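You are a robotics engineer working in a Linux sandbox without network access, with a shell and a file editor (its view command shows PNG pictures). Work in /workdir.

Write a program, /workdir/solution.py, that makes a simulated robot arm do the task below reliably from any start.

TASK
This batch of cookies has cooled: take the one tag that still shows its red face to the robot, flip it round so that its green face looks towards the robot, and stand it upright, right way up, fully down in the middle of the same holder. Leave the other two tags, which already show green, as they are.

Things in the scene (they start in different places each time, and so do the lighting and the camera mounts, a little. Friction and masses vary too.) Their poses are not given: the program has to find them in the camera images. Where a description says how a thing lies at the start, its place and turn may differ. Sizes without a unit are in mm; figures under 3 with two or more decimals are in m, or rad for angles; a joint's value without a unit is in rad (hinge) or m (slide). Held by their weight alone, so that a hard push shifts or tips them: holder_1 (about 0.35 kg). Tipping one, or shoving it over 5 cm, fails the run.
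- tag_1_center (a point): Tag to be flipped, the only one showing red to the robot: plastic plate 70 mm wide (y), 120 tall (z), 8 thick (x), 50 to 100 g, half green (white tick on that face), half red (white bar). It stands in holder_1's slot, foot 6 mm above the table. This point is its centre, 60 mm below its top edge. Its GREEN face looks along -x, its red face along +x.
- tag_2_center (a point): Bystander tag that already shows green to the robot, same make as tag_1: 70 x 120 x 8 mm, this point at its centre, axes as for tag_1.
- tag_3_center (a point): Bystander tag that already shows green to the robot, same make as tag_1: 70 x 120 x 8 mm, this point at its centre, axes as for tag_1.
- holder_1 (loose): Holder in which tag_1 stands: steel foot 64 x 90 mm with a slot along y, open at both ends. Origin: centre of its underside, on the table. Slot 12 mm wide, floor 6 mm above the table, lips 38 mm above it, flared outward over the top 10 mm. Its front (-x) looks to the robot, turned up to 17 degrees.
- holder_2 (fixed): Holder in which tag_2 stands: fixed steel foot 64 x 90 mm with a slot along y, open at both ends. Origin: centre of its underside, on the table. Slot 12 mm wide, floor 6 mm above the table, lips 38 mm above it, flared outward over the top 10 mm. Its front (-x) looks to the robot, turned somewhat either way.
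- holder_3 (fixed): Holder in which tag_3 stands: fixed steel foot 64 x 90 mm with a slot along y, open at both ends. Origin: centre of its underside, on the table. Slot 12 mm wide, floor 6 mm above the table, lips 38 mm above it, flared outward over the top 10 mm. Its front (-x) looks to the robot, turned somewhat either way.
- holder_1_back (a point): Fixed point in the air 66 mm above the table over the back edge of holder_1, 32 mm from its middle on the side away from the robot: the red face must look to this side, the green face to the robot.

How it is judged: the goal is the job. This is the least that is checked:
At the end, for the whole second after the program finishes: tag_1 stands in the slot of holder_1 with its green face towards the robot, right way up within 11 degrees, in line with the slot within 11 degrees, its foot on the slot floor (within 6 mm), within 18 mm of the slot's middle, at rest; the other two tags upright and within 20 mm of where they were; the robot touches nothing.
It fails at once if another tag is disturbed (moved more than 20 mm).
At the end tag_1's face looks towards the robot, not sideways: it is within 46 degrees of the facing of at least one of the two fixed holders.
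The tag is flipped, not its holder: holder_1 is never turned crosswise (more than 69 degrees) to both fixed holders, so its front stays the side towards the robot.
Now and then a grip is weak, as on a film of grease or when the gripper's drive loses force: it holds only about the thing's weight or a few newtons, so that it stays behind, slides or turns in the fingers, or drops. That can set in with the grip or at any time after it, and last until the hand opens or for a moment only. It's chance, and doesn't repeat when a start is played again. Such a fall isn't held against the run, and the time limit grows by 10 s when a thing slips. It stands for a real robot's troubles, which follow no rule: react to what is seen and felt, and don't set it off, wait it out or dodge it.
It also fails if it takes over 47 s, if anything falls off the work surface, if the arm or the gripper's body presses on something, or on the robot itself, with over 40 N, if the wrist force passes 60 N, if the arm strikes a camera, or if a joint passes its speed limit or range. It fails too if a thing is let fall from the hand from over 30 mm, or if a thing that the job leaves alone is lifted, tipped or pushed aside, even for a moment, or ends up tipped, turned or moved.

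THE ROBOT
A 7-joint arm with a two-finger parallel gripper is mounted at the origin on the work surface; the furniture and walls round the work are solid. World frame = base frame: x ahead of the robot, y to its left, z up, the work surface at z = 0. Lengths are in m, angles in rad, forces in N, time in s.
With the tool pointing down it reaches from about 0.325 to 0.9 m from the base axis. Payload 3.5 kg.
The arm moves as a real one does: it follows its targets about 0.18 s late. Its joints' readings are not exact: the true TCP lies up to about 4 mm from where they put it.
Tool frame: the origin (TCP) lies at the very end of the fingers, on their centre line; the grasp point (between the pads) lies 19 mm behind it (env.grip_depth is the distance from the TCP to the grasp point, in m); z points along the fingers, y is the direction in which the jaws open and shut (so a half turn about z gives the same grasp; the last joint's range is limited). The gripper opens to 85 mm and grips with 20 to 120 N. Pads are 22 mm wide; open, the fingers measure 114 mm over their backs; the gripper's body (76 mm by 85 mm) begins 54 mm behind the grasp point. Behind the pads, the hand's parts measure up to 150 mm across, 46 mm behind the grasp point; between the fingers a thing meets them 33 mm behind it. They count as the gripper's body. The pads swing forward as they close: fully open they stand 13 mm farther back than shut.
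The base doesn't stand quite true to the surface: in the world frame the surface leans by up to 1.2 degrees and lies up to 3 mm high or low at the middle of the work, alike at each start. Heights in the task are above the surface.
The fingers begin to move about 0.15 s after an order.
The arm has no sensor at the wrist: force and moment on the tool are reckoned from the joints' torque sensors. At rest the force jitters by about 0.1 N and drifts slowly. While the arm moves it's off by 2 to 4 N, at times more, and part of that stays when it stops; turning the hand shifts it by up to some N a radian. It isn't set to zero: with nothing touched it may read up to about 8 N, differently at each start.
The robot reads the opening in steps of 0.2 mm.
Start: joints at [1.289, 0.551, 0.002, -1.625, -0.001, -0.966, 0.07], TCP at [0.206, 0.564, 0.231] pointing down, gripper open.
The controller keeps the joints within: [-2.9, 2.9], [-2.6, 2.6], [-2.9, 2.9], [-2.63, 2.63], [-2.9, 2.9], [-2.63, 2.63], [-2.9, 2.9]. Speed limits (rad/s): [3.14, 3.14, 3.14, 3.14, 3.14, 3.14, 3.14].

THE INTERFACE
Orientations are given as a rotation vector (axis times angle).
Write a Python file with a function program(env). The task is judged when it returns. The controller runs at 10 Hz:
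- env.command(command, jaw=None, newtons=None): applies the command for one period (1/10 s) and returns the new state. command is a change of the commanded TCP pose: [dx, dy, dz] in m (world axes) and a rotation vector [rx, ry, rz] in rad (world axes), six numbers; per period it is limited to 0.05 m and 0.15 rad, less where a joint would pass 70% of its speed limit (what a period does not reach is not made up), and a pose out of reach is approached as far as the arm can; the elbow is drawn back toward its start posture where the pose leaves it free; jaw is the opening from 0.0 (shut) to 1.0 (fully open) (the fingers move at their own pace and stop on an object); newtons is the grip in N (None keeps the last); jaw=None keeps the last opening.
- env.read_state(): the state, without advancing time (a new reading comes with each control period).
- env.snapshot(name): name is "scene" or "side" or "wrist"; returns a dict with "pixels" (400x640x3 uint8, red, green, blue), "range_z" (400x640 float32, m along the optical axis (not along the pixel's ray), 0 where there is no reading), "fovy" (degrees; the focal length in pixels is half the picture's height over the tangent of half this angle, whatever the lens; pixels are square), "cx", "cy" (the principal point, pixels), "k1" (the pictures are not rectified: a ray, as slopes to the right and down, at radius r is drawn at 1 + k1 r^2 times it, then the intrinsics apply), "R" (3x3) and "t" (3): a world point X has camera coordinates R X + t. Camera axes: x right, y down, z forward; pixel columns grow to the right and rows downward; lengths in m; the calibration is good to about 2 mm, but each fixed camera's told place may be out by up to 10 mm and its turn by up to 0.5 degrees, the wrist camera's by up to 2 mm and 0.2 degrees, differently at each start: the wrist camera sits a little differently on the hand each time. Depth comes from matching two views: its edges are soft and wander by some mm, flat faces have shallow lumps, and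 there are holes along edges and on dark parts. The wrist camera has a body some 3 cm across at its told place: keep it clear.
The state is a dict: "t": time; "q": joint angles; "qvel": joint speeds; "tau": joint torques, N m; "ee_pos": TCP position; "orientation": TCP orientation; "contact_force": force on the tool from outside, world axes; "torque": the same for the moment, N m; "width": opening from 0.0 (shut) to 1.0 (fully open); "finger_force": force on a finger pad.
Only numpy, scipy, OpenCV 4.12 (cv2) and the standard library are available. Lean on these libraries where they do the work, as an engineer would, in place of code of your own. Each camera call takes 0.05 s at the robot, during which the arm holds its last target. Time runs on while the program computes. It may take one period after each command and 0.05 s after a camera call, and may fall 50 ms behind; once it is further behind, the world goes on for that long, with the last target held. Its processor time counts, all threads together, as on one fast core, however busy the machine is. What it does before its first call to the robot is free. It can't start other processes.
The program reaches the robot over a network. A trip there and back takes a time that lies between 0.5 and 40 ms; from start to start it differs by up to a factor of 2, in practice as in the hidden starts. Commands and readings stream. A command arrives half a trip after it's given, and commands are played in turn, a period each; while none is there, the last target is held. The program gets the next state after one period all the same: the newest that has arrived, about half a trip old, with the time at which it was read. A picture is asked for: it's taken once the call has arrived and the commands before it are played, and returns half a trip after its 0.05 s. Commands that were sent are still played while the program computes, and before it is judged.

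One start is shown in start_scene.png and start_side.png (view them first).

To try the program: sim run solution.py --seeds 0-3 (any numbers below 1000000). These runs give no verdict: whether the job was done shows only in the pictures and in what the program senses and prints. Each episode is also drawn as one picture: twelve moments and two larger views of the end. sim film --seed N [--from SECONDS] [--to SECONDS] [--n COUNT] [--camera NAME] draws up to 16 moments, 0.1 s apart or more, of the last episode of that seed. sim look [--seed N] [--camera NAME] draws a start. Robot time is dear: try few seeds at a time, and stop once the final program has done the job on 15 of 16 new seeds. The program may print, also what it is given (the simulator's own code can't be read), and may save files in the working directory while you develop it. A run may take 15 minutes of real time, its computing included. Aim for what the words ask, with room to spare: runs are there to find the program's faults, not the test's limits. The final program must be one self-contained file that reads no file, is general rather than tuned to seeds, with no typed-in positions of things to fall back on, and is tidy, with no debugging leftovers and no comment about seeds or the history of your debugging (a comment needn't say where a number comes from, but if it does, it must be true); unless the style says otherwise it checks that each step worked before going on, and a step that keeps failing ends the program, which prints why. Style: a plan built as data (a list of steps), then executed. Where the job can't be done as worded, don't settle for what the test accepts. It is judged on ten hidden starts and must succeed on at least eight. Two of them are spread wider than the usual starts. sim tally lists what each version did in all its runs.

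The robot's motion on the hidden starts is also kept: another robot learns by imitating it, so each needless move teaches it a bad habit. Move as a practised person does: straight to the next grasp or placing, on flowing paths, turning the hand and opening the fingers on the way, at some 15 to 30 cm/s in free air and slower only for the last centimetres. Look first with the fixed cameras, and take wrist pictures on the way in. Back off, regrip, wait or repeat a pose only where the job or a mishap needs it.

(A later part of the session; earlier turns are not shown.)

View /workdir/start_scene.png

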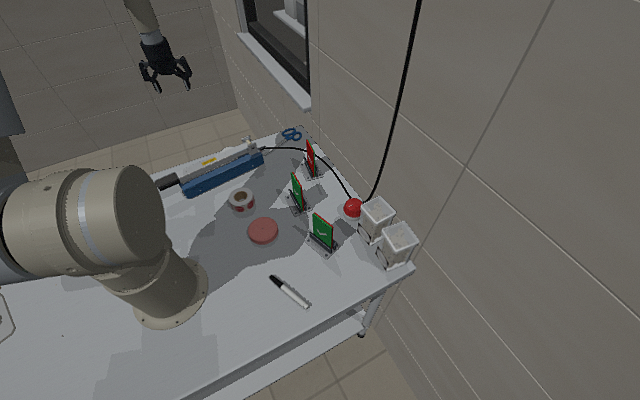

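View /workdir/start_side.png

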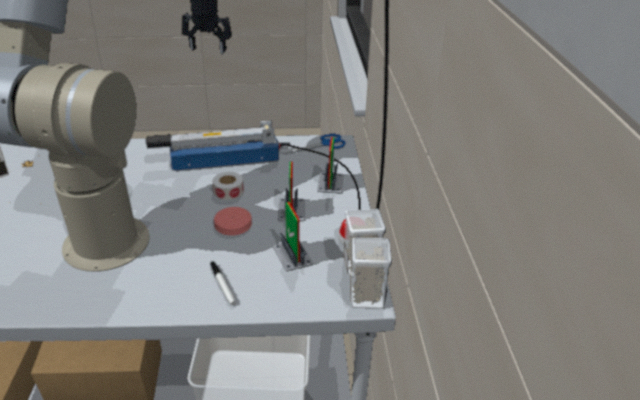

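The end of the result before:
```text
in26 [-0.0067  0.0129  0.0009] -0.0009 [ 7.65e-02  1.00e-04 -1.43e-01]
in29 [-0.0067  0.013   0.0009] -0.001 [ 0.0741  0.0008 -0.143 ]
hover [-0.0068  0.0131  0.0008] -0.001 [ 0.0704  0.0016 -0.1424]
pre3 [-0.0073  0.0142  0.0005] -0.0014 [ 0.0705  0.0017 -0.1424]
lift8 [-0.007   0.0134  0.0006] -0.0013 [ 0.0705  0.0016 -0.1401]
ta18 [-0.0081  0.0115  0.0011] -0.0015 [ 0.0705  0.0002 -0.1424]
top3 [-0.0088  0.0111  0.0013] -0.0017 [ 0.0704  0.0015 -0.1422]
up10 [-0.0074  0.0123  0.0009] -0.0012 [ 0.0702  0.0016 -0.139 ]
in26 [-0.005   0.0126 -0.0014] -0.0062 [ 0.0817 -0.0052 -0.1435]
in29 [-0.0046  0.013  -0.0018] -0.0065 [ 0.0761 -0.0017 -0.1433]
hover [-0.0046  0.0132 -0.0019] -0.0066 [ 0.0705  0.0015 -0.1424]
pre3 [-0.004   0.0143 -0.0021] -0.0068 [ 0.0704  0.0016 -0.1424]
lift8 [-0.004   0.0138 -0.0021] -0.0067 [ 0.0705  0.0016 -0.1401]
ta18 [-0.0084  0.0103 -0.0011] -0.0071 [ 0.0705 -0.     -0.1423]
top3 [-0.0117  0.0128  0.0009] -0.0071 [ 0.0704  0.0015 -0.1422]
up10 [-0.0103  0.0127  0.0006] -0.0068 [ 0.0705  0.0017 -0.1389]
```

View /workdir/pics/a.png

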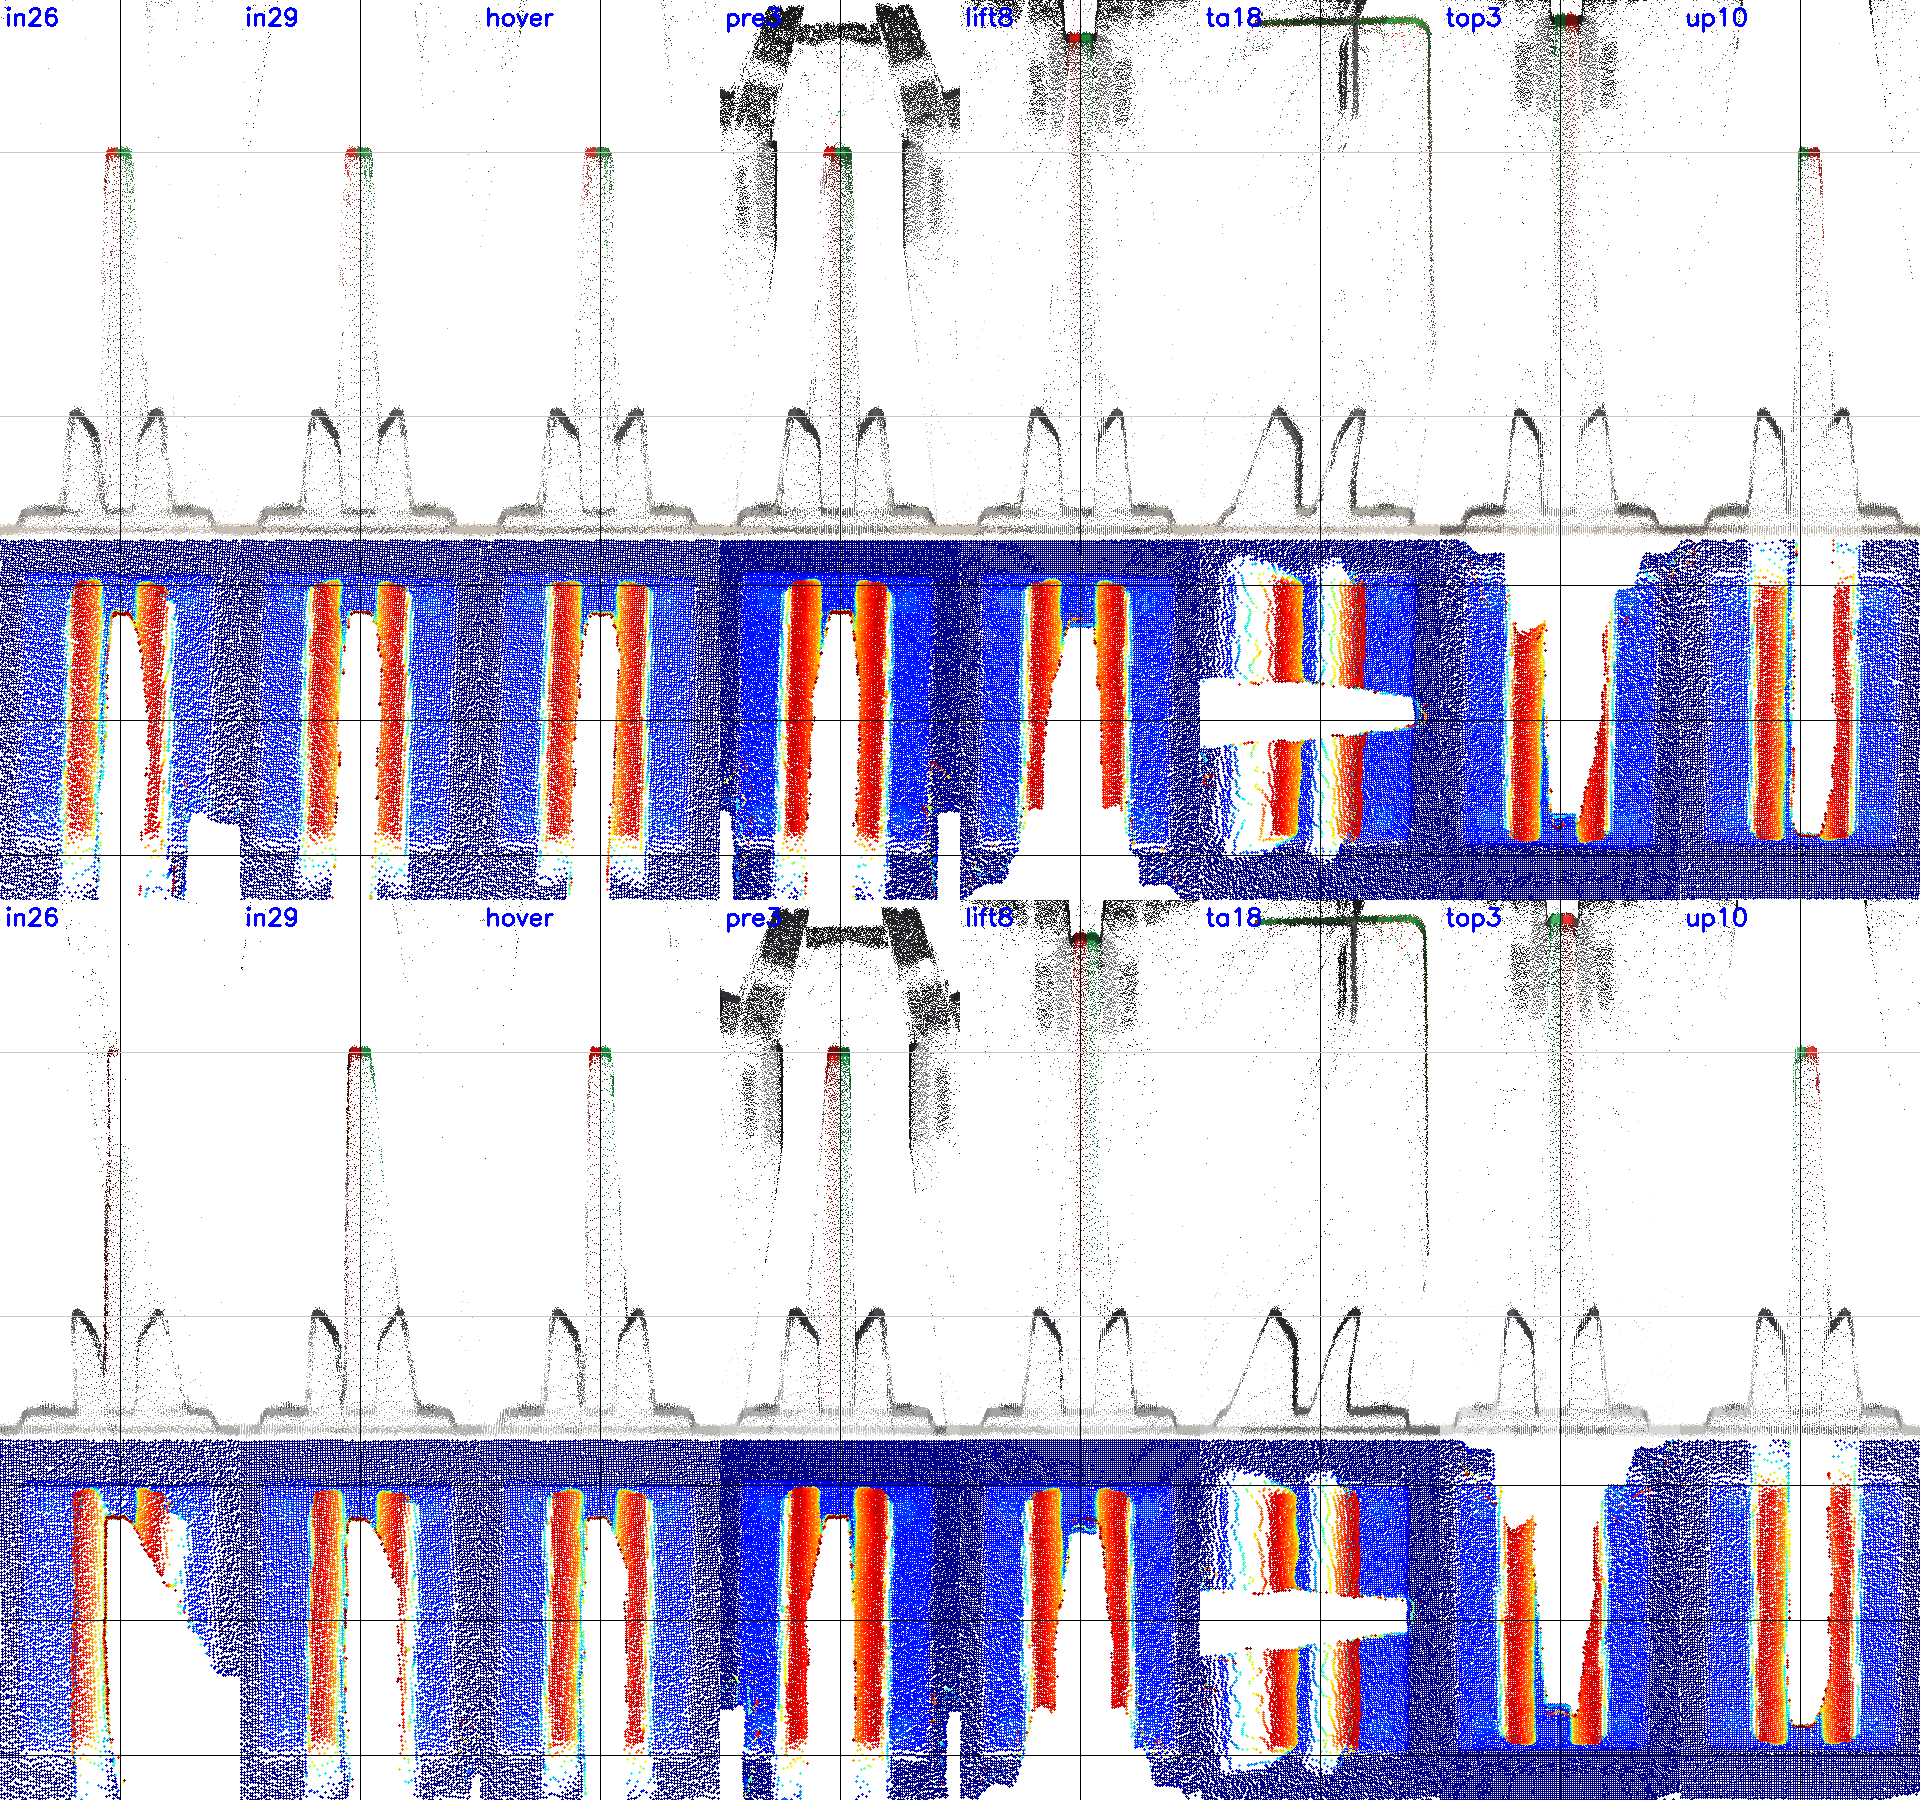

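```bash
cd /workdir; cat > solution.py <<'E'
"""Flip the one tag that shows red, and stand it back in the middle of its holder.

The fixed cameras pick the tag out. The hand pinches its faces from above, lifts it just
clear of the holder's lips, gives it a half turn and lowers it into the slot. Wrist pictures
taken on the way measure the tag and the slot, and show whether the tag has slipped.

The plan is the data at the end of the file. Units are m, rad, s and N. A "height" is
measured from the table as the same picture shows it.
"""
from collections import Counter, deque
from dataclasses import dataclass
from typing import Callable

import cv2
import numpy as np
from scipy import ndimage, optimize, stats
from scipy.interpolate import CubicHermiteSpline
from scipy.spatial.transform import Rotation

# The things.
TAG_COUNT = 3
TAG_WIDTH, TAG_HEIGHT, TAG_THICKNESS = 0.070, 0.120, 0.008
SLOT_FLOOR = 0.006
SLOT_PLAY = 0.002           # the tag's room to either side in the slot
SLOT_THROAT = 0.028         # height at which the flare ends
LIP_HEIGHT = 0.039          # the lips' ridges as the wrist camera sees them
LIP_OFFSET = 0.0135
LIP_HALF_LENGTH = 0.0435
SEATED_TOP = SLOT_FLOOR + TAG_HEIGHT

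# The robot.
PERIOD = 0.1
FULL_OPENING = 0.085
INNER_REACH = 0.42          # travel keeps this far from the base axis
SWEEP_RADIUS = 0.100        # room that the turning hand and its camera need
MAX_SPEED, MAX_ACCEL = 0.30, 0.7
MAX_SPIN, MAX_SPIN_ACCEL = 1.45, 4.5

# The way the job is done.
LOOK_HEIGHT = 0.180         # of the fingertips, for a view of the whole tag and holder
CARRY_FOOT = 0.047          # height of the tag's foot during the turn
GRIP_DEPTH = 0.046          # of the fingertips below the tag's top edge
GRIP_FORCE = 20.0
OPENING, REGRIP_OPENING = 0.040, 0.024
CONTACT_FORCE = 8.0
SLIP_SHIFT, SLIP_TURN = 0.003, np.radians(4)
MAX_FAILURES = 4            # of any one step


class Mishap(Exception):
    """A step did not work; the text says why."""


def wrap(angle, period=2 * np.pi):
    return (angle + period / 2) % period - period / 2


def direction(yaw):
    return np.array([np.cos(yaw), np.sin(yaw), 0.0])


# ---------------------------------------------------------------- seeing

class View:
    """One picture as geometry: its colour masks, its 3-D points and the table's plane."""

    def __init__(self, shot):
        self.depth = shot["range_z"]
        self.R, self.t = np.asarray(shot["R"]), np.asarray(shot["t"])
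        self.eye = -self.R.T @ self.t
        self.focal = self.depth.shape[0] / 2 / np.tan(np.radians(shot["fovy"]) / 2)
        self.principal = np.array([shot["cx"], shot["cy"]])
        self.k1 = shot["k1"]
        r, g, b = cv2.split(shot["pixels"].astype(np.float32))
        brightness = r + g + b + 40
        self.red = r - np.maximum(g, b) > 0.13 * brightness
        self.green = g - np.maximum(r, b) > 0.06 * brightness
        self.sample = self.points(self.every(4))[0]
        self.plane = self._fit_table()

    def every(self, stride):
        mask = np.zeros(self.depth.shape, bool)
        mask[::stride, ::stride] = True
        return mask

    def points(self, mask):
        """World points of the masked pixels that have a depth, and those pixels' indices."""
        rows, cols = np.nonzero(mask & (self.depth > 0))
        drawn = (np.c_[cols, rows] - self.principal) / self.focal
        slopes = drawn
        for _ in range(3):
            slopes = drawn / (1 + self.k1 * np.sum(slopes ** 2, axis=1, keepdims=True))
        rays = np.c_[slopes, np.ones(len(slopes))] @ self.R
        return self.eye + rays * self.depth[rows, cols, None], (rows, cols)

    def window(self, centre, radius):
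        """Mask of the pixels that can show a ball of this centre and radius."""
        seen = self.R @ centre + self.t
        pixel = self.principal + self.focal * seen[:2] / seen[2]
        mask = np.zeros(self.depth.shape, np.uint8)
        cv2.circle(mask, (int(pixel[0]), int(pixel[1])), int(self.focal * radius / seen[2]), 1, -1)
        return mask.astype(bool)

    def _fit_table(self):
        near = self.sample[np.abs(self.sample[:, 2]) < 0.03]
        if len(near) < 200:
            return np.zeros(3)
        design = np.c_[near[:, :2], np.ones(len(near))]
        plane = np.array([0.0, 0.0, np.median(near[:, 2])])
        for tolerance in (0.012, 0.006, 0.003, 0.002):
            flat = np.abs(design @ plane - near[:, 2]) < tolerance
            plane = np.linalg.lstsq(design[flat], near[flat, 2], rcond=None)[0]
        return plane

    @property
    def up(self):
        normal = np.array([-self.plane[0], -self.plane[1], 1.0])
        return normal / np.linalg.norm(normal)

    def height(self, points):
        return points[..., 2] - points[..., :2] @ self.plane[:2] - self.plane[2]

    def below(self, point):
        """The point of the table under the given one."""
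        return point - self.height(point) * self.up


@dataclass
class Tag:
    top: np.ndarray         # middle of the top edge
    edge: np.ndarray        # unit vector along the top edge
    yaw: float              # where the red face looks
    height: float           # of the middle of the top edge

    @property
    def foot(self):
        """Height of the lower of the foot's two corners."""
        return self.height - TAG_HEIGHT - abs(self.edge[2]) * TAG_WIDTH / 2


@dataclass
class Holder:
    base: np.ndarray        # middle of the underside
    yaw: float              # where its back looks, away from the robot


def plate_axes(points):
    """Level unit vectors along and across an upright plate; 'across' has a positive x."""
    x, y = np.linalg.eigh(np.cov(points[:, :2].T))[1][:, 0]
    yaw = wrap(np.arctan2(y, x), np.pi)
    return direction(yaw + np.pi / 2), direction(yaw)


def green_beyond_red(offsets, green):
    """How far the green points lie beyond the red ones; zero unless both colours show."""
    if min(green.sum(), (~green).sum()) < 3:
        return 0.0
    return offsets[green].mean() - offsets[~green].mean()


def spot_tags(views):
    """Rough (base, yaw) of each tag from the fixed cameras, the likeliest red one first."""
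    cell = 0.005
    edges = np.arange(-1.0, 1.0 + cell / 2, cell)
    middles = edges[:-1] + cell / 2
    area, clouds = 0.0, []
    for view in views:
        points, pixels = view.points(view.red | view.green)
        height = view.height(points)
        keep = (height > 0.07) & (height < 0.14) & (np.hypot(*points[:, :2].T) < 0.9)
        clouds.append((view, points[keep], view.green[pixels][keep]))
        pixel_area = (view.depth[pixels][keep] / view.focal) ** 2
        area = area + np.histogram2d(*points[keep, :2].T, bins=[edges, edges], weights=pixel_area)[0]
    area = ndimage.gaussian_filter(area, (2, 4))

    found = []
    for _ in range(TAG_COUNT):
        peak = middles[list(np.unravel_index(area.argmax(), area.shape))]
        area[np.hypot(middles[:, None] - peak[0], middles - peak[1]) < 0.095] = 0
        fits = []
        for view, points, green in clouds:
            near = np.linalg.norm(points[:, :2] - peak, axis=1) < 0.055
            if near.sum() < 15:
                continue
            along, across = plate_axes(points[near])
            middle = points[near].mean(axis=0)
            middle += along * np.percentile((points[near] - middle) @ along, [3, 97]).mean()
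            redness = green_beyond_red(points[near] @ across, green[near])
            fits.append([*view.below(middle), np.arctan2(across[1], across[0]), redness])
        if fits:
            found.append(np.mean(fits, axis=0))
    return [(fit[:3], fit[3]) for fit in sorted(found, key=lambda fit: -fit[4])]


def measure_tag(view, base):
    """The tag that stands or hangs over 'base', from its top edge in a wrist picture."""
    coloured = ndimage.binary_erosion(view.red | view.green)
    points, pixels = view.points(coloured)
    height = view.height(points)
    keep = (np.linalg.norm(points[:, :2] - base[:2], axis=1) < 0.062) & (height > 0.10) & (height < 0.20)
    if keep.sum() < 100:
        raise Mishap("no upright tag in the wrist picture")
    points, height, green = points[keep], height[keep], view.green[pixels][keep]

    along, _ = plate_axes(points[height > np.percentile(height, 90) - 0.015])
    run = points @ along
    crest, bounds, _ = stats.binned_statistic(run, points[:, 2], "max", bins=16)
    seen = np.isfinite(crest)
    slope, level = stats.siegelslopes(crest[seen], (bounds[:-1] + bounds[1:])[seen] / 2)
    sunk = slope * run + level - points[:, 2]
    on_top = np.abs(sunk) < 0.003
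    if on_top.sum() < 50:
        raise Mishap("the tag's top edge is hidden")

    top = points[on_top].mean(axis=0)
    along, across = plate_axes(points[on_top])
    edge = along + [0, 0, np.polyfit(points[on_top] @ along, points[on_top, 2], 1)[0]]
    edge *= np.sign((view.eye - top) @ along) / np.linalg.norm(edge)
    # The end nearer the camera is never hidden by the hand.
    top += edge * (np.percentile((points[sunk < 0.02] - top) @ edge, 99.5) - TAG_WIDTH / 2)
    split = green_beyond_red(points[on_top] @ across, green[on_top])
    if abs(split) < TAG_THICKNESS / 8:
        raise Mishap("the tag's two colours cannot be told apart")
    red = -np.sign(split) * across
    return Tag(top, edge, np.arctan2(red[1], red[0]), view.height(top))


def measure_holder(view, guess):
    """The holder near 'guess', from the ridges of its two lips in a wrist picture."""
    points, pixels = view.points(view.window(guess.base + [0, 0, LIP_HEIGHT], 0.075))
    height = view.height(points)
    taller = np.zeros(view.depth.shape, np.uint8)
    taller[pixels] = height > LIP_HEIGHT + 0.008
    smeared = cv2.dilate(taller, np.ones((5, 5), np.uint8))[pixels] > 0
    flat = (points - guess.base - LIP_HEIGHT * view.up)[:, :2]
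    ridge = flat[(np.abs(height - LIP_HEIGHT - 0.001) < 0.003) & ~smeared & (np.hypot(*flat.T) < 0.07)]
    if len(ridge) < 40:
        raise Mishap("the holder's lips are not in the wrist picture")
    ridge = ridge[::len(ridge) // 400 + 1]

    yaws = guess.yaw + np.radians(np.arange(-60, 61, 2))
    shifts = np.arange(-0.02, 0.0201, 0.002)
    across = (np.c_[np.cos(yaws), np.sin(yaws)] @ ridge.T)[:, None] - shifts[:, None]
    support = [np.sum(np.abs(across - side * LIP_OFFSET) < 0.002, axis=2) for side in (-1, 1)]
    i, j = np.unravel_index(np.argmax(np.sqrt(support).sum(axis=0)), support[0].shape)

    def misfit(pose):
        return np.abs(ridge @ direction(pose[0])[:2] - pose[1]) - LIP_OFFSET

    fit = optimize.least_squares(misfit, [yaws[i], shifts[j]], loss="cauchy", f_scale=0.0015,
                                 x_scale=[0.03, 0.001], max_nfev=15)
    on_lip = np.abs(fit.fun) < 0.003
    if on_lip.mean() < 0.5:
        raise Mishap("the holder's lips cannot be made out")
    yaw, shift = fit.x
    along = direction(yaw + np.pi / 2)
    along *= np.sign((view.eye - guess.base) @ along)
    slide = np.percentile(ridge[on_lip] @ along[:2], 99.5) - LIP_HALF_LENGTH
    return Holder(view.below(guess.base + shift * direction(yaw) + slide * along), yaw)


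def finger_middle(view, position, rotation):
    """Where the camera sees the middle of the open jaws, along the tool's y axis."""
    local = rotation.inv().apply(view.points(view.every(2) & (view.depth < 0.17))[0] - position)
    tips = local[(np.abs(local[:, 0]) < 0.015) & (np.abs(local[:, 2] + 0.018) < 0.010), 1]
    left, right = tips[tips < -0.01], tips[tips > 0.01]
    if min(len(left), len(right)) < 20:
        return 0.0
    return float(np.clip((np.percentile(left, 80) + np.percentile(right, 20)) / 2, -0.003, 0.003))


# ---------------------------------------------------------------- moving

def orientation(pose):
    """A pose is [x, y, z, tilt about x, tilt about y, heading of the tool's x axis]."""
    return Rotation.from_rotvec([pose[3], pose[4], 0]) * Rotation.from_euler("xz", [np.pi, pose[5]])


def rates(linear=(0, 0, 0), spin=0.0):
    return np.r_[linear, 0, 0, spin]


class Arm:
    """Smooth moves of the downward-pointing hand that run on from one into the next."""

    def __init__(self, env):
        self.env = env
        self.state = env.read_state()
        rotation = Rotation.from_rotvec(self.state["orientation"])
        x_axis = rotation.apply([1, 0, 0])
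        self.pose = np.r_[self.state["ee_pos"], 0, 0, np.arctan2(x_axis[1], x_axis[0])]
        self.velocity = rates()
        self.sent = deque([self.pose[:3].copy()], maxlen=5)
        self.offset = np.zeros(3)       # steady sideways error of the arm from its targets
        self.opening = FULL_OPENING
        shot = env.snapshot("wrist")
        self.camera_turn = Rotation.from_matrix(shot["R"]) * rotation
        self.camera_shift = shot["R"] @ self.state["ee_pos"] + shot["t"]

    @property
    def gap(self):
        return self.state["width"] * FULL_OPENING

    def tool_at(self, view):
        """The tool's position and rotation at the moment of a wrist picture."""
        return (view.R.T @ (self.camera_shift - view.t),
                Rotation.from_matrix(view.R.T) * self.camera_turn)

    def send(self, pose):
        """One control period towards 'pose'."""
        target = pose[:3] - self.offset
        turn = (orientation(pose) * orientation(self.pose).inv()).as_rotvec()
        self.state = self.env.command(np.r_[target - self.sent[-1], turn],
                                      jaw=self.opening / FULL_OPENING, newtons=GRIP_FORCE)
        self.pose = np.array(pose)
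        self.sent.append(target)
        if len(self.sent) > 3 and np.ptp(self.sent, axis=0)[:2].max() < 0.004:
            self.offset[:2] += 0.4 * (self.state["ee_pos"] - self.sent[-3] - self.offset)[:2]

    def hold(self, periods, until=lambda: False):
        """Stand still; true if 'until' came true in that time."""
        self.velocity = rates()
        for _ in range(periods):
            self.send(self.pose)
            if until():
                return True
        return False

    def glide(self, goal, end_velocity=rates(), speed=MAX_SPEED, stop=lambda: False):
        """The quickest cubic move to 'goal' within the limits; false if 'stop' cut it short."""
        ends, velocities = [self.pose, goal], np.array([self.velocity, end_velocity])
        speed = max(speed, 1.05 * np.linalg.norm(velocities[:, :3], axis=1).max())
        for periods in range(2, 100):
            path = CubicHermiteSpline([0, periods * PERIOD], ends, velocities)
            times = np.arange(periods + 1) * PERIOD
            limits = ((path(times, 1), speed, MAX_SPIN), (path(times, 2), MAX_ACCEL, MAX_SPIN_ACCEL))
            if all(np.linalg.norm(rate[:, :3], axis=1).max() <= linear
                   and np.linalg.norm(rate[:, 3:], axis=1).max() <= angular
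                   for rate, linear, angular in limits):
                break
        for time in times[1:]:
            self.send(path(time))
            self.velocity = path(time, 1)
            if stop():
                self.velocity = rates()
                return False
        return True

    def press(self, goal, end_velocity=rates(), speed=MAX_SPEED):
        """Glide down; on meeting something, take the load off it and return false."""
        free = self.state["contact_force"][2]
        if self.glide(goal, end_velocity, speed,
                      stop=lambda: self.state["contact_force"][2] - free > CONTACT_FORCE):
            return True
        self.send(np.r_[self.pose[:2], self.state["ee_pos"][2] + 0.0005, self.pose[3:]])
        return False


# ---------------------------------------------------------------- the steps

@dataclass
class Grasp:
    """How the tag sits in the tool frame."""
    top: np.ndarray
    pitch: float = 0.0      # of the top edge, about the axis of the jaws
    red_side: float = 0.0   # sign of the tool's y axis towards the red face


class Job:
    """What is known of the scene, and the steps that the plan is made of."""

    def __init__(self, env):
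        self.env = env
        self.arm = Arm(env)
        self.up = np.array([0.0, 0.0, 1.0])
        self.candidates = []        # rough (base, yaw) of the tags not yet seen from close by
        self.surroundings = None    # points at the height of the turning hand
        self.start_yaw = None       # of the holder
        self.jaw_middle = 0.0
        self.tag = self.holder = self.grasp = None

    def hand_pose(self, top, heading, grasp):
        """The pose that has the tag upright with the middle of its top edge at 'top'."""
        tilt = np.cross([0, 0, 1], self.up)
        if abs(grasp.pitch) > np.radians(2):
            tilt = tilt + grasp.pitch * direction(heading - np.pi / 2)
        pose = np.r_[top, tilt[:2], heading]
        pose[:3] -= orientation(pose).apply(grasp.top)
        return pose

    def over_slot(self, foot, heading):
        """The pose that has the held tag over the slot's middle, its foot at this height."""
        return self.hand_pose(self.holder.base + (foot + TAG_HEIGHT) * self.up, heading, self.grasp)

    def raised(self, pose, distance):
        return pose + np.r_[distance * self.up, 0, 0, 0]

    def heading_along(self, yaw):
        """The heading, nearest the present one, that has the jaws across a plate of this yaw."""
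        return self.arm.pose[5] + wrap(yaw + np.pi / 2 - self.arm.pose[5], np.pi)

    def askew(self):
        """The angle between the tag and the slot."""
        return abs(wrap(self.tag.yaw - self.holder.yaw, np.pi))

    def off_middle(self):
        """The tag's top edge from the slot's middle: across the slot and along it."""
        offset = self.tag.top - self.tag.height * self.up - self.holder.base
        return offset @ direction(self.holder.yaw), offset @ direction(self.holder.yaw + np.pi / 2)

    def pinching(self):
        return abs(self.arm.gap - TAG_THICKNESS) < 0.003

    def look(self):
        """Measure the tag and the holder in a wrist picture; return the tag in the tool frame."""
        view = View(self.env.snapshot("wrist"))
        self.tag = measure_tag(view, self.holder.base)
        self.holder = measure_holder(view, self.holder)
        position, rotation = self.arm.tool_at(view)
        top, edge, red = rotation.inv().apply(
            [self.tag.top - position, self.tag.edge, direction(self.tag.yaw)])
        return Grasp(top, np.arctan(edge[2] / edge[0]), np.sign(red[1]))

    def check_hold(self):
        if not self.pinching():
            raise Mishap("the tag has left the fingers")
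        seen = self.look()
        shift = np.linalg.norm(seen.top - self.grasp.top)
        turn = abs(seen.pitch - self.grasp.pitch)
        if shift > SLIP_SHIFT or turn > SLIP_TURN:
            raise Mishap(f"the tag slipped by {shift * 1000:.0f} mm and {np.degrees(turn):.0f} degrees")

    def survey(self):
        views = [View(self.env.snapshot(name)) for name in ("scene", "side")]
        self.candidates = spot_tags(views)
        if not self.candidates:
            raise Mishap("the fixed cameras show no tag")
        self.up = views[0].up
        points = np.vstack([view.sample for view in views])
        self.surroundings = points[(points[:, 2] > 0.17) & (points[:, 2] < 0.35)]

    def approach(self):
        """Arc over to the likeliest tag and, on the way down, see that it is the red one."""
        if not self.candidates:
            raise Mishap("no tag shows red to the robot")
        base, yaw = self.candidates.pop(0)
        arm = self.arm
        goal = self.hand_pose(base + LOOK_HEIGHT * self.up, yaw + np.pi / 2, Grasp(np.zeros(3)))
        via, travel = (arm.pose + goal) / 2, goal - arm.pose
        via[:2] *= max(1.0, INNER_REACH / np.linalg.norm(via[:2]))
        via[2] = goal[2] + 0.045
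        arm.opening = OPENING
        arm.glide(via, travel * min(0.8, 0.28 / np.linalg.norm(travel[:3])))
        arm.glide(goal, rates(-0.10 * self.up))

        view = View(self.env.snapshot("wrist"))
        self.tag = measure_tag(view, base)
        if np.cos(self.tag.yaw) > 0:
            raise Mishap("this tag already shows green")
        self.up = view.up
        self.holder = measure_holder(view, Holder(view.below(self.tag.top), wrap(self.tag.yaw, np.pi)))
        self.start_yaw = self.holder.yaw
        self.jaw_middle = finger_middle(view, *arm.tool_at(view))

    def grip_pose(self, top):
        return self.hand_pose(top, self.heading_along(self.tag.yaw),
                              Grasp(np.array([0, self.jaw_middle, -GRIP_DEPTH])))

    def straddle(self):
        """Bring the open fingers down on either side of the tag."""
        top = self.tag.top
        if self.tag.foot < SLOT_THROAT:
            # A tag that leans in its slot is straightened by jaws that shut over the slot.
            across = self.off_middle()[0]
            lean = across - np.clip(across, -SLOT_PLAY, SLOT_PLAY)
            top = top - lean * direction(self.holder.yaw)
            self.arm.opening = min(OPENING + 2 * abs(lean), FULL_OPENING)
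        goal = self.grip_pose(top)
        self.arm.glide(self.raised(goal, GRIP_DEPTH + 0.006), rates(-0.11 * self.up))
        if not self.arm.press(goal, speed=0.12):
            raise Mishap("the fingers met something on the way down")

    def grip(self):
        arm = self.arm
        arm.opening = 0.0
        if not arm.hold(10, until=lambda: self.pinching() and arm.state["finger_force"] > GRIP_FORCE / 2):
            raise Mishap(f"no firm grip: the jaws stand {arm.gap * 1000:.0f} mm apart "
                         f"with {arm.state['finger_force']:.0f} N")
        self.grasp = self.look()

    def square_holder(self):
        """If a slipping tag has dragged the holder round, turn it back with the tag as a key."""
        dragged = self.holder.yaw - self.start_yaw
        if abs(dragged) > np.radians(12) and self.tag.foot < SLOT_THROAT:
            self.arm.glide(self.raised(self.arm.pose, 0.002) - np.r_[0, 0, 0, 0, 0, dragged])
            self.arm.hold(1)
            self.holder.yaw = self.start_yaw
            self.check_hold()

    def lift(self):
        """Raise the tag's foot over the lips; the last millimetres run on into the turn."""
        rise = CARRY_FOOT - 0.005 - self.tag.foot
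        self.arm.glide(self.raised(self.arm.pose, max(rise, 0.003)), rates(0.03 * self.up), speed=0.12)
        self.check_hold()

    def turn(self):
        """Turn the green face to the robot, checking the hold on the way."""
        arm = self.arm
        heading = self.holder.yaw + self.grasp.red_side * np.pi / 2
        start, remaining = arm.pose[5], heading - arm.pose[5]
        sense = np.sign(remaining)
        axis = self.over_slot(CARRY_FOOT, start)
        room = np.sort(np.linalg.norm(self.surroundings[:, :2] - axis[:2], axis=1))[3]
        for turned in np.radians([35, 110]):
            if abs(remaining) - turned < np.radians(30):
                break
            waypoint = np.r_[axis[:5], start + sense * turned]
            # The camera swings round the far side, so give way to whatever stands there.
            waypoint[:3] -= max(SWEEP_RADIUS - room, 0.0) * direction(self.holder.yaw)
            arm.glide(waypoint, rates(spin=sense * 1.3))
            self.check_hold()
        heading = self.holder.yaw + self.grasp.red_side * np.pi / 2
        arm.glide(self.over_slot(CARRY_FOOT - 0.003, heading), rates(-0.02 * self.up))

    def lower(self):
        """Line the tag up with the slot as both are seen now, and stand it on the slot's floor."""
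        arm = self.arm
        if not self.pinching():
            raise Mishap("the tag has left the fingers")
        self.grasp = self.look()
        heading = self.heading_along(self.holder.yaw)
        miss = abs(self.off_middle()[0]) + abs(heading - arm.pose[5]) * TAG_WIDTH / 2
        if miss > 0.005 and self.tag.foot > SLOT_THROAT:
            arm.glide(self.over_slot(self.tag.height - TAG_HEIGHT, heading))
        free = True
        if self.tag.foot > LIP_HEIGHT:
            free = arm.press(self.over_slot(SLOT_THROAT + 0.002, heading), rates(-0.06 * self.up))
        if free:
            arm.press(self.over_slot(SLOT_FLOOR, heading), speed=0.06)
        arm.hold(1)
        self.grasp = self.look()
        if self.tag.foot > SLOT_FLOOR + 0.004:
            raise Mishap(f"the tag stopped {(self.tag.foot - SLOT_FLOOR) * 1000:.0f} mm above the slot's floor")

    def release(self):
        arm = self.arm
        arm.opening = OPENING
        if not arm.hold(10, until=lambda: arm.gap > TAG_THICKNESS + 0.005):
            raise Mishap("the fingers do not open")

    def withdraw(self):
        height = (self.arm.pose[:3] - self.holder.base) @ self.up
        self.arm.glide(self.raised(self.arm.pose, max(LOOK_HEIGHT, self.tag.height + 0.03) - height))

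    def inspect(self):
        self.look()
        across, along = self.off_middle()
        faults = {
            "is not down in the slot": abs(self.tag.height - SEATED_TOP) > 0.004,
            "is not in line with the slot": self.askew() > np.radians(6),
            "still shows red": np.cos(self.tag.yaw - self.holder.yaw) < 0,
            "leans": abs(across) > 0.012,
            "is off the slot's middle": abs(along) > 0.008,
            "stands in a holder that has turned": abs(self.holder.yaw - self.start_yaw) > np.radians(15),
        }
        if any(faults.values()):
            raise Mishap("the tag " + " and ".join(fault for fault, found in faults.items() if found))

    def steady(self):
        """After a slip, stop and see whether the tag can go down into the slot from here."""
        self.arm.hold(2)
        self.grasp = self.look()
        if self.askew() > np.radians(28):
            raise Mishap("the tag lies across the lips")

    def shift_grip(self):
        """Rest the tag on the lips, and slide the loosened fingers back down its faces."""
        arm = self.arm
        if not self.pinching():
            raise Mishap("the tag has left the fingers")
        if self.tag.foot > LIP_HEIGHT + 0.002:
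            arm.press(self.raised(arm.pose, LIP_HEIGHT + 0.001 - self.tag.foot), speed=0.03)
        arm.opening = REGRIP_OPENING
        arm.hold(10, until=lambda: arm.gap > REGRIP_OPENING - 0.003)
        self.look()
        if not arm.press(self.grip_pose(self.tag.top), speed=0.08):
            raise Mishap("the fingers met something on the way down")


# ---------------------------------------------------------------- the plan

@dataclass(frozen=True)
class Step:
    action: Callable
    remedy: str             # the plan in REMEDIES that takes over if the action fails


FIND = [Step(Job.survey, "survey again")]
REACH = [Step(Job.approach, "try the next tag")]
STRADDLE = [Step(Job.straddle, "let go and look")]
GRIP = [Step(Job.grip, "grip afresh"), Step(Job.square_holder, "let go and look")]
FLIP = [Step(Job.lift, "steady the tag"), Step(Job.turn, "steady the tag")]
SET_DOWN = [Step(Job.lower, "lift and aim again")]
LEAVE = [Step(Job.release, "let go and look"), Step(Job.withdraw, "let go and look"),
         Step(Job.inspect, "take the tag again")]
FROM_GRIP = GRIP + FLIP + SET_DOWN + LEAVE

PLAN = FIND + REACH + STRADDLE + FROM_GRIP
REMEDIES = {
    "survey again": PLAN,
    "try the next tag": REACH + STRADDLE + FROM_GRIP,
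    "take the tag again": STRADDLE + FROM_GRIP,
    "grip afresh": [Step(Job.shift_grip, "let go and look")] + FROM_GRIP,
    "steady the tag": [Step(Job.steady, "grip afresh"), Step(Job.lower, "let go and look")] + LEAVE,
    "lift and aim again": FLIP + SET_DOWN + LEAVE,
    "let go and look": LEAVE,
}


def program(env):
    job = Job(env)
    steps, failures = deque(PLAN), Counter()
    while steps:
        step = steps.popleft()
        name = step.action.__name__
        try:
            step.action(job)
        except Mishap as mishap:
            failures[name] += 1
            if failures[name] >= MAX_FAILURES:
                print(f"Giving up: '{name}' keeps failing: {mishap}.")
                return
            print(f"'{name}' failed at {job.arm.state['t']:.1f} s: {mishap}. Remedy: {step.remedy}.")
            steps = deque(REMEDIES[step.remedy])
    across, along = job.off_middle()
    print(f"Done: the tag shows green, its top edge {job.tag.height * 1000:.1f} mm high, "
          f"{across * 1000:.1f} mm across and {along * 1000:.1f} mm along the slot from its middle.")
E
cat > t1.py <<'E'
from solution import *
import pickle,glob,time
np.set_printoptions(precision=1,suppress=True,linewidth=200)
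for f in sorted(glob.glob('d/cap*')):
    o=pickle.load(open(f,'rb'));print([(b*1000,round(np.degrees(y))) for b,y in spot_tags([View(o[n]) for n in('scene','side')])])
s=o['s'];rot=Rotation.from_rotvec(s['orientation']);shot=o['wrist']
A=Arm.__new__(Arm);A.camera_turn=Rotation.from_matrix(shot["R"])*rot;A.camera_shift=shot["R"]@s["ee_pos"]+shot["t"]
for fn,c,yaw in (('d/ex4.pkl',[0.47116539,0.10552527,0],.2958),('d/ex5.pkl',[0.47710956,-0.19216794,-.006],-.228)):
  log,S=pickle.load(open(fn,'rb')); c=np.array(c); print([s['q'].round(2).tolist() for t,cc,s,p in log if t in('pre3','tb18')])
  for t,cc,s,p in log[4:]:
    t0=time.process_time()
    try:
      v=View(cc);T=measure_tag(v,c);H=measure_holder(v,Holder(c,yaw));p,r=A.tool_at(v);dt=time.process_time()-t0
      e=r.inv().apply(T.edge)
      print(t,round(dt,3),(T.top-c)*1000,'h%.1f yaw%.1f'%(T.height*1000,np.degrees(T.yaw)),'| H',(H.base-c)*1000,round(np.degrees(H.yaw),1),'| in',r.inv().apply(T.top-p)*1000,round(np.degrees(np.arctan(e[2]/e[0])),1),'mid %.1f'%(finger_middle(v,p,r)*1000))
    except Mishap as m: print(t,m)
E
python3 t1.py
```

```text
[(array([485.5, 248.2,   4.5]), -16), (array([ 410.6, -144. ,   -0.1]), -23), (array([415.4,  18.9,   2.1]), 24)]
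[(array([ 473.6, -185.6,   -3.4]), -12), (array([534.9, 272.2,   2.6]), -13), (array([478. , 113.5,   0.6]), -7)]
[(array([468.8, 115.2,  -6.9]), 1), (array([415.2, 253.7,  -5.6]), -11), (array([ 445.7, -196.2,   -9. ]), 3)]
[(array([470.1, 101.4,  -3.5]), 14), (array([ 460.5, -155.8,   -6.7]), -18), (array([489.2, 237.7,  -1.9]), 6)]
[[0.34, 0.63, -0.05, -2.03, 0.06, -0.48, -1.62], [0.66, 0.76, -0.56, -1.83, 0.58, -0.73, 1.01]]
in26 0.025 [ -0.6  -0.5 125.1] h125.9 yaw-165.0 | H [-1.6  1.7 -0.8] 15.7 | in [-42.  16.  62.] -0.7 mid -1.0
in29 0.026 [ -0.4  -0.6 125. ] h125.9 yaw-165.4 | H [-1.5  1.2 -0.9] 15.8 | in [-7.1  3.  57.3] -0.6 mid -1.1
hover 0.024 [ -0.5  -0.6 124.9] h125.9 yaw-165.4 | H [-1.7  1.3 -1. ] 15.3 | in [ 5.5 -0.3 55.3] -0.6 mid -1.1
d15 0.022 [ -0.5  -0.5 124.9] h126.1 yaw-165.4 | H [-1.8  1.7 -1.1] 15.7 | in [ 2.5 -0.8 29.2] -0.2 mid -1.1
d24 0.026 [ -0.5  -0.7 124.8] h126.0 yaw-165.3 | H [-1.8  1.4 -1.2] 15.5 | in [-0.2 -2.5  7.6] -0.6 mid -1.1
pre3 0.031 [ -0.9  -0.3 124.7] h126.1 yaw-165.2 | H [-2.2  2.1 -1.4] 15.6 | in [  0.9  -1.9 -37. ] -0.4 mid -1.1
grip10 0.027 [  0.1   0.6 125.6] h127.0 yaw-162.5 | H [-2.   2.3 -1.4] 16.0 | in [  1.4  -0.9 -38.3] 1.9 mid -0.4
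lift8 0.026 [  0.2  -0.  162.9] h164.2 yaw-163.1 | H [-1.8  1.7 -1.3] 15.8 | in [  0.7  -1.  -37.3] -0.5 mid -0.3
ta9 0.025 [  0.4   0.9 168.8] h170.2 yaw164.9 | H [-2.   2.2 -1.3] 15.5 | in [  1.2  -0.9 -37.8] 0.9 mid -0.2
ta18 0.028 [ -7.6  -1.9 167. ] h168.5 yaw102.0 | H [-1.   1.6 -1.5] 15.9 | in [ -8.7  -1.1 -36.4] -20.7 mid -0.4
tb9 0.025 [  1.9   0.3 168.3] h170.0 yaw74.7 | H [-1.8  5.4 -1.5] 16.2 | in [  0.7  -1.  -37.2] -0.8 mid -0.3
tb18 0.024 [  2.3  -0.6 167.9] h169.7 yaw19.9 | H [-1.1  4.4 -1.6] 15.5 | in [  0.8  -1.  -37.2] -0.7 mid -0.2
top3 0.026 [  2.3  -0.7 168.3] h170.0 yaw16.8 | H [-0.9  4.3 -1.6] 15.5 | in [  0.7  -1.  -37.2] -0.7 mid -0.3
low20 0.029 [  2.7  -1.4 125.1] h126.8 yaw16.8 | H [-0.6  4.6 -1.6] 15.9 | in [  0.9  -1.  -37.4] -0.0 mid -0.4
open8 0.028 [  3.6  -3.8 124.3] h126.0 yaw16.7 | H [-0.6  4.9 -1.6] 16.3 | in [  3.9  -1.3 -38.1] 1.0 mid -1.1
up7 0.024 [  4.6  -3.4 124.5] h125.9 yaw16.6 | H [-0.2  5.  -1.3] 15.8 | in [ 3.9 -2.1 11. ] 0.7 mid -1.2
up10 0.022 [  4.4  -4.2 124.6] h125.9 yaw16.6 | H [-0.5  5.4 -1.1] 16.2 | in [ 4.4 -2.2 43.3] 0.9 mid -1.0
[[-0.25, 0.68, -0.08, -1.94, 0.1, -0.53, -1.74], [0.03, 0.79, -0.54, -1.76, 0.56, -0.76, 0.96]]
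in26 the tag's top edge is hidden
in29 0.018 [ -0.5  -1.3 125.6] h126.1 yaw166.9 | H [-0.9 -0.6 -0.5] -13.7 | in [-22.6  12.3  62.8] -0.7 mid 0.6
hover 0.016 [ -0.3  -1.8 125.5] h126.1 yaw166.7 | H [-1.3 -1.2 -0.6] -13.7 | in [-6.3  2.8 60.7] -0.8 mid 0.5
d15 0.016 [ -0.4  -1.3 125.5] h126.1 yaw167.3 | H [-1.4 -0.8 -0.6] -14.0 | in [-2.4  0.3 30.5] -0.6 mid 0.5
d24 0.019 [ -0.4  -1.3 125.5] h126.2 yaw166.9 | H [-1.4 -0.4 -0.7] -14.1 | in [-1.2 -2.1  7.5] -0.6 mid 0.5
pre3 0.023 [ -0.5  -0.9 125.4] h126.2 yaw167.1 | H [-1.5  0.6 -0.8] -14.4 | in [ -0.7  -1.8 -37.2] -0.4 mid 1.5
grip10 0.022 [  1.4  -1.6 125.5] h126.3 yaw166.8 | H [-0.4  0.1 -0.7] -12.9 | in [ -1.    0.5 -37.8] -0.4 mid 2.4
lift8 0.019 [  1.8  -1.4 164. ] h164.7 yaw166.9 | H [-0.3 -0.9 -0.7] -12.2 | in [ -0.7   0.5 -38. ] 0.7 mid 0.1
ta9 0.019 [  0.6  -1.6 169.3] h170.1 yaw134.5 | H [-1.1 -0.8 -0.8] -13.3 | in [ -1.2   0.5 -37.7] -1.2 mid 0.1
ta18 0.018 [  0.7  -0.4 169.3] h170.4 yaw80.2 | H [-2.4 -1.  -1. ] -12.9 | in [ -0.6   0.6 -38.2] 1.1 mid 0.2
tb9 0.019 [ -0.1  -0.1 169.3] h170.4 yaw44.6 | H [-1.8  3.3 -1. ] -12.7 | in [ -1.1   0.6 -37.7] -0.4 mid 0.1
tb18 0.018 [  0.8   0.6 169.1] h170.4 yaw-10.2 | H [-1.8  3.2 -1.2] -13.2 | in [ -0.8   0.5 -38. ] 0.4 mid -0.0
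top3 0.019 [  0.8   0.5 169.5] h170.7 yaw-13.1 | H [-1.7  3.3 -1.1] -13.5 | in [ -0.7   0.6 -38.1] 0.8 mid 0.1
low20 0.023 [  7.3  23.  122.6] h123.4 yaw-20.5 | H [ 1.6  3.3 -1. ] -13.3 | in [-24.7  -0.5 -34.8] -49.4 mid -3.0
open8 0.022 [  0.9  -2.6 126.3] h127.4 yaw-13.6 | H [ 1.6  3.7 -1. ] -13.2 | in [  2.1  -0.1 -39.7] 3.6 mid -0.4
up7 0.018 [  2.1  -2.  125.3] h126.2 yaw-13.4 | H [ 1.9  3.6 -0.9] -13.1 | in [ 1.4 -0.9 10.6] 0.6 mid 0.5
up10 0.017 [  1.7  -2.1 125.3] h126.1 yaw-13.4 | H [ 1.9  3.5 -0.8] -13.4 | in [ 0.8 -1.2 43.1] 0.6 mid 0.5
```

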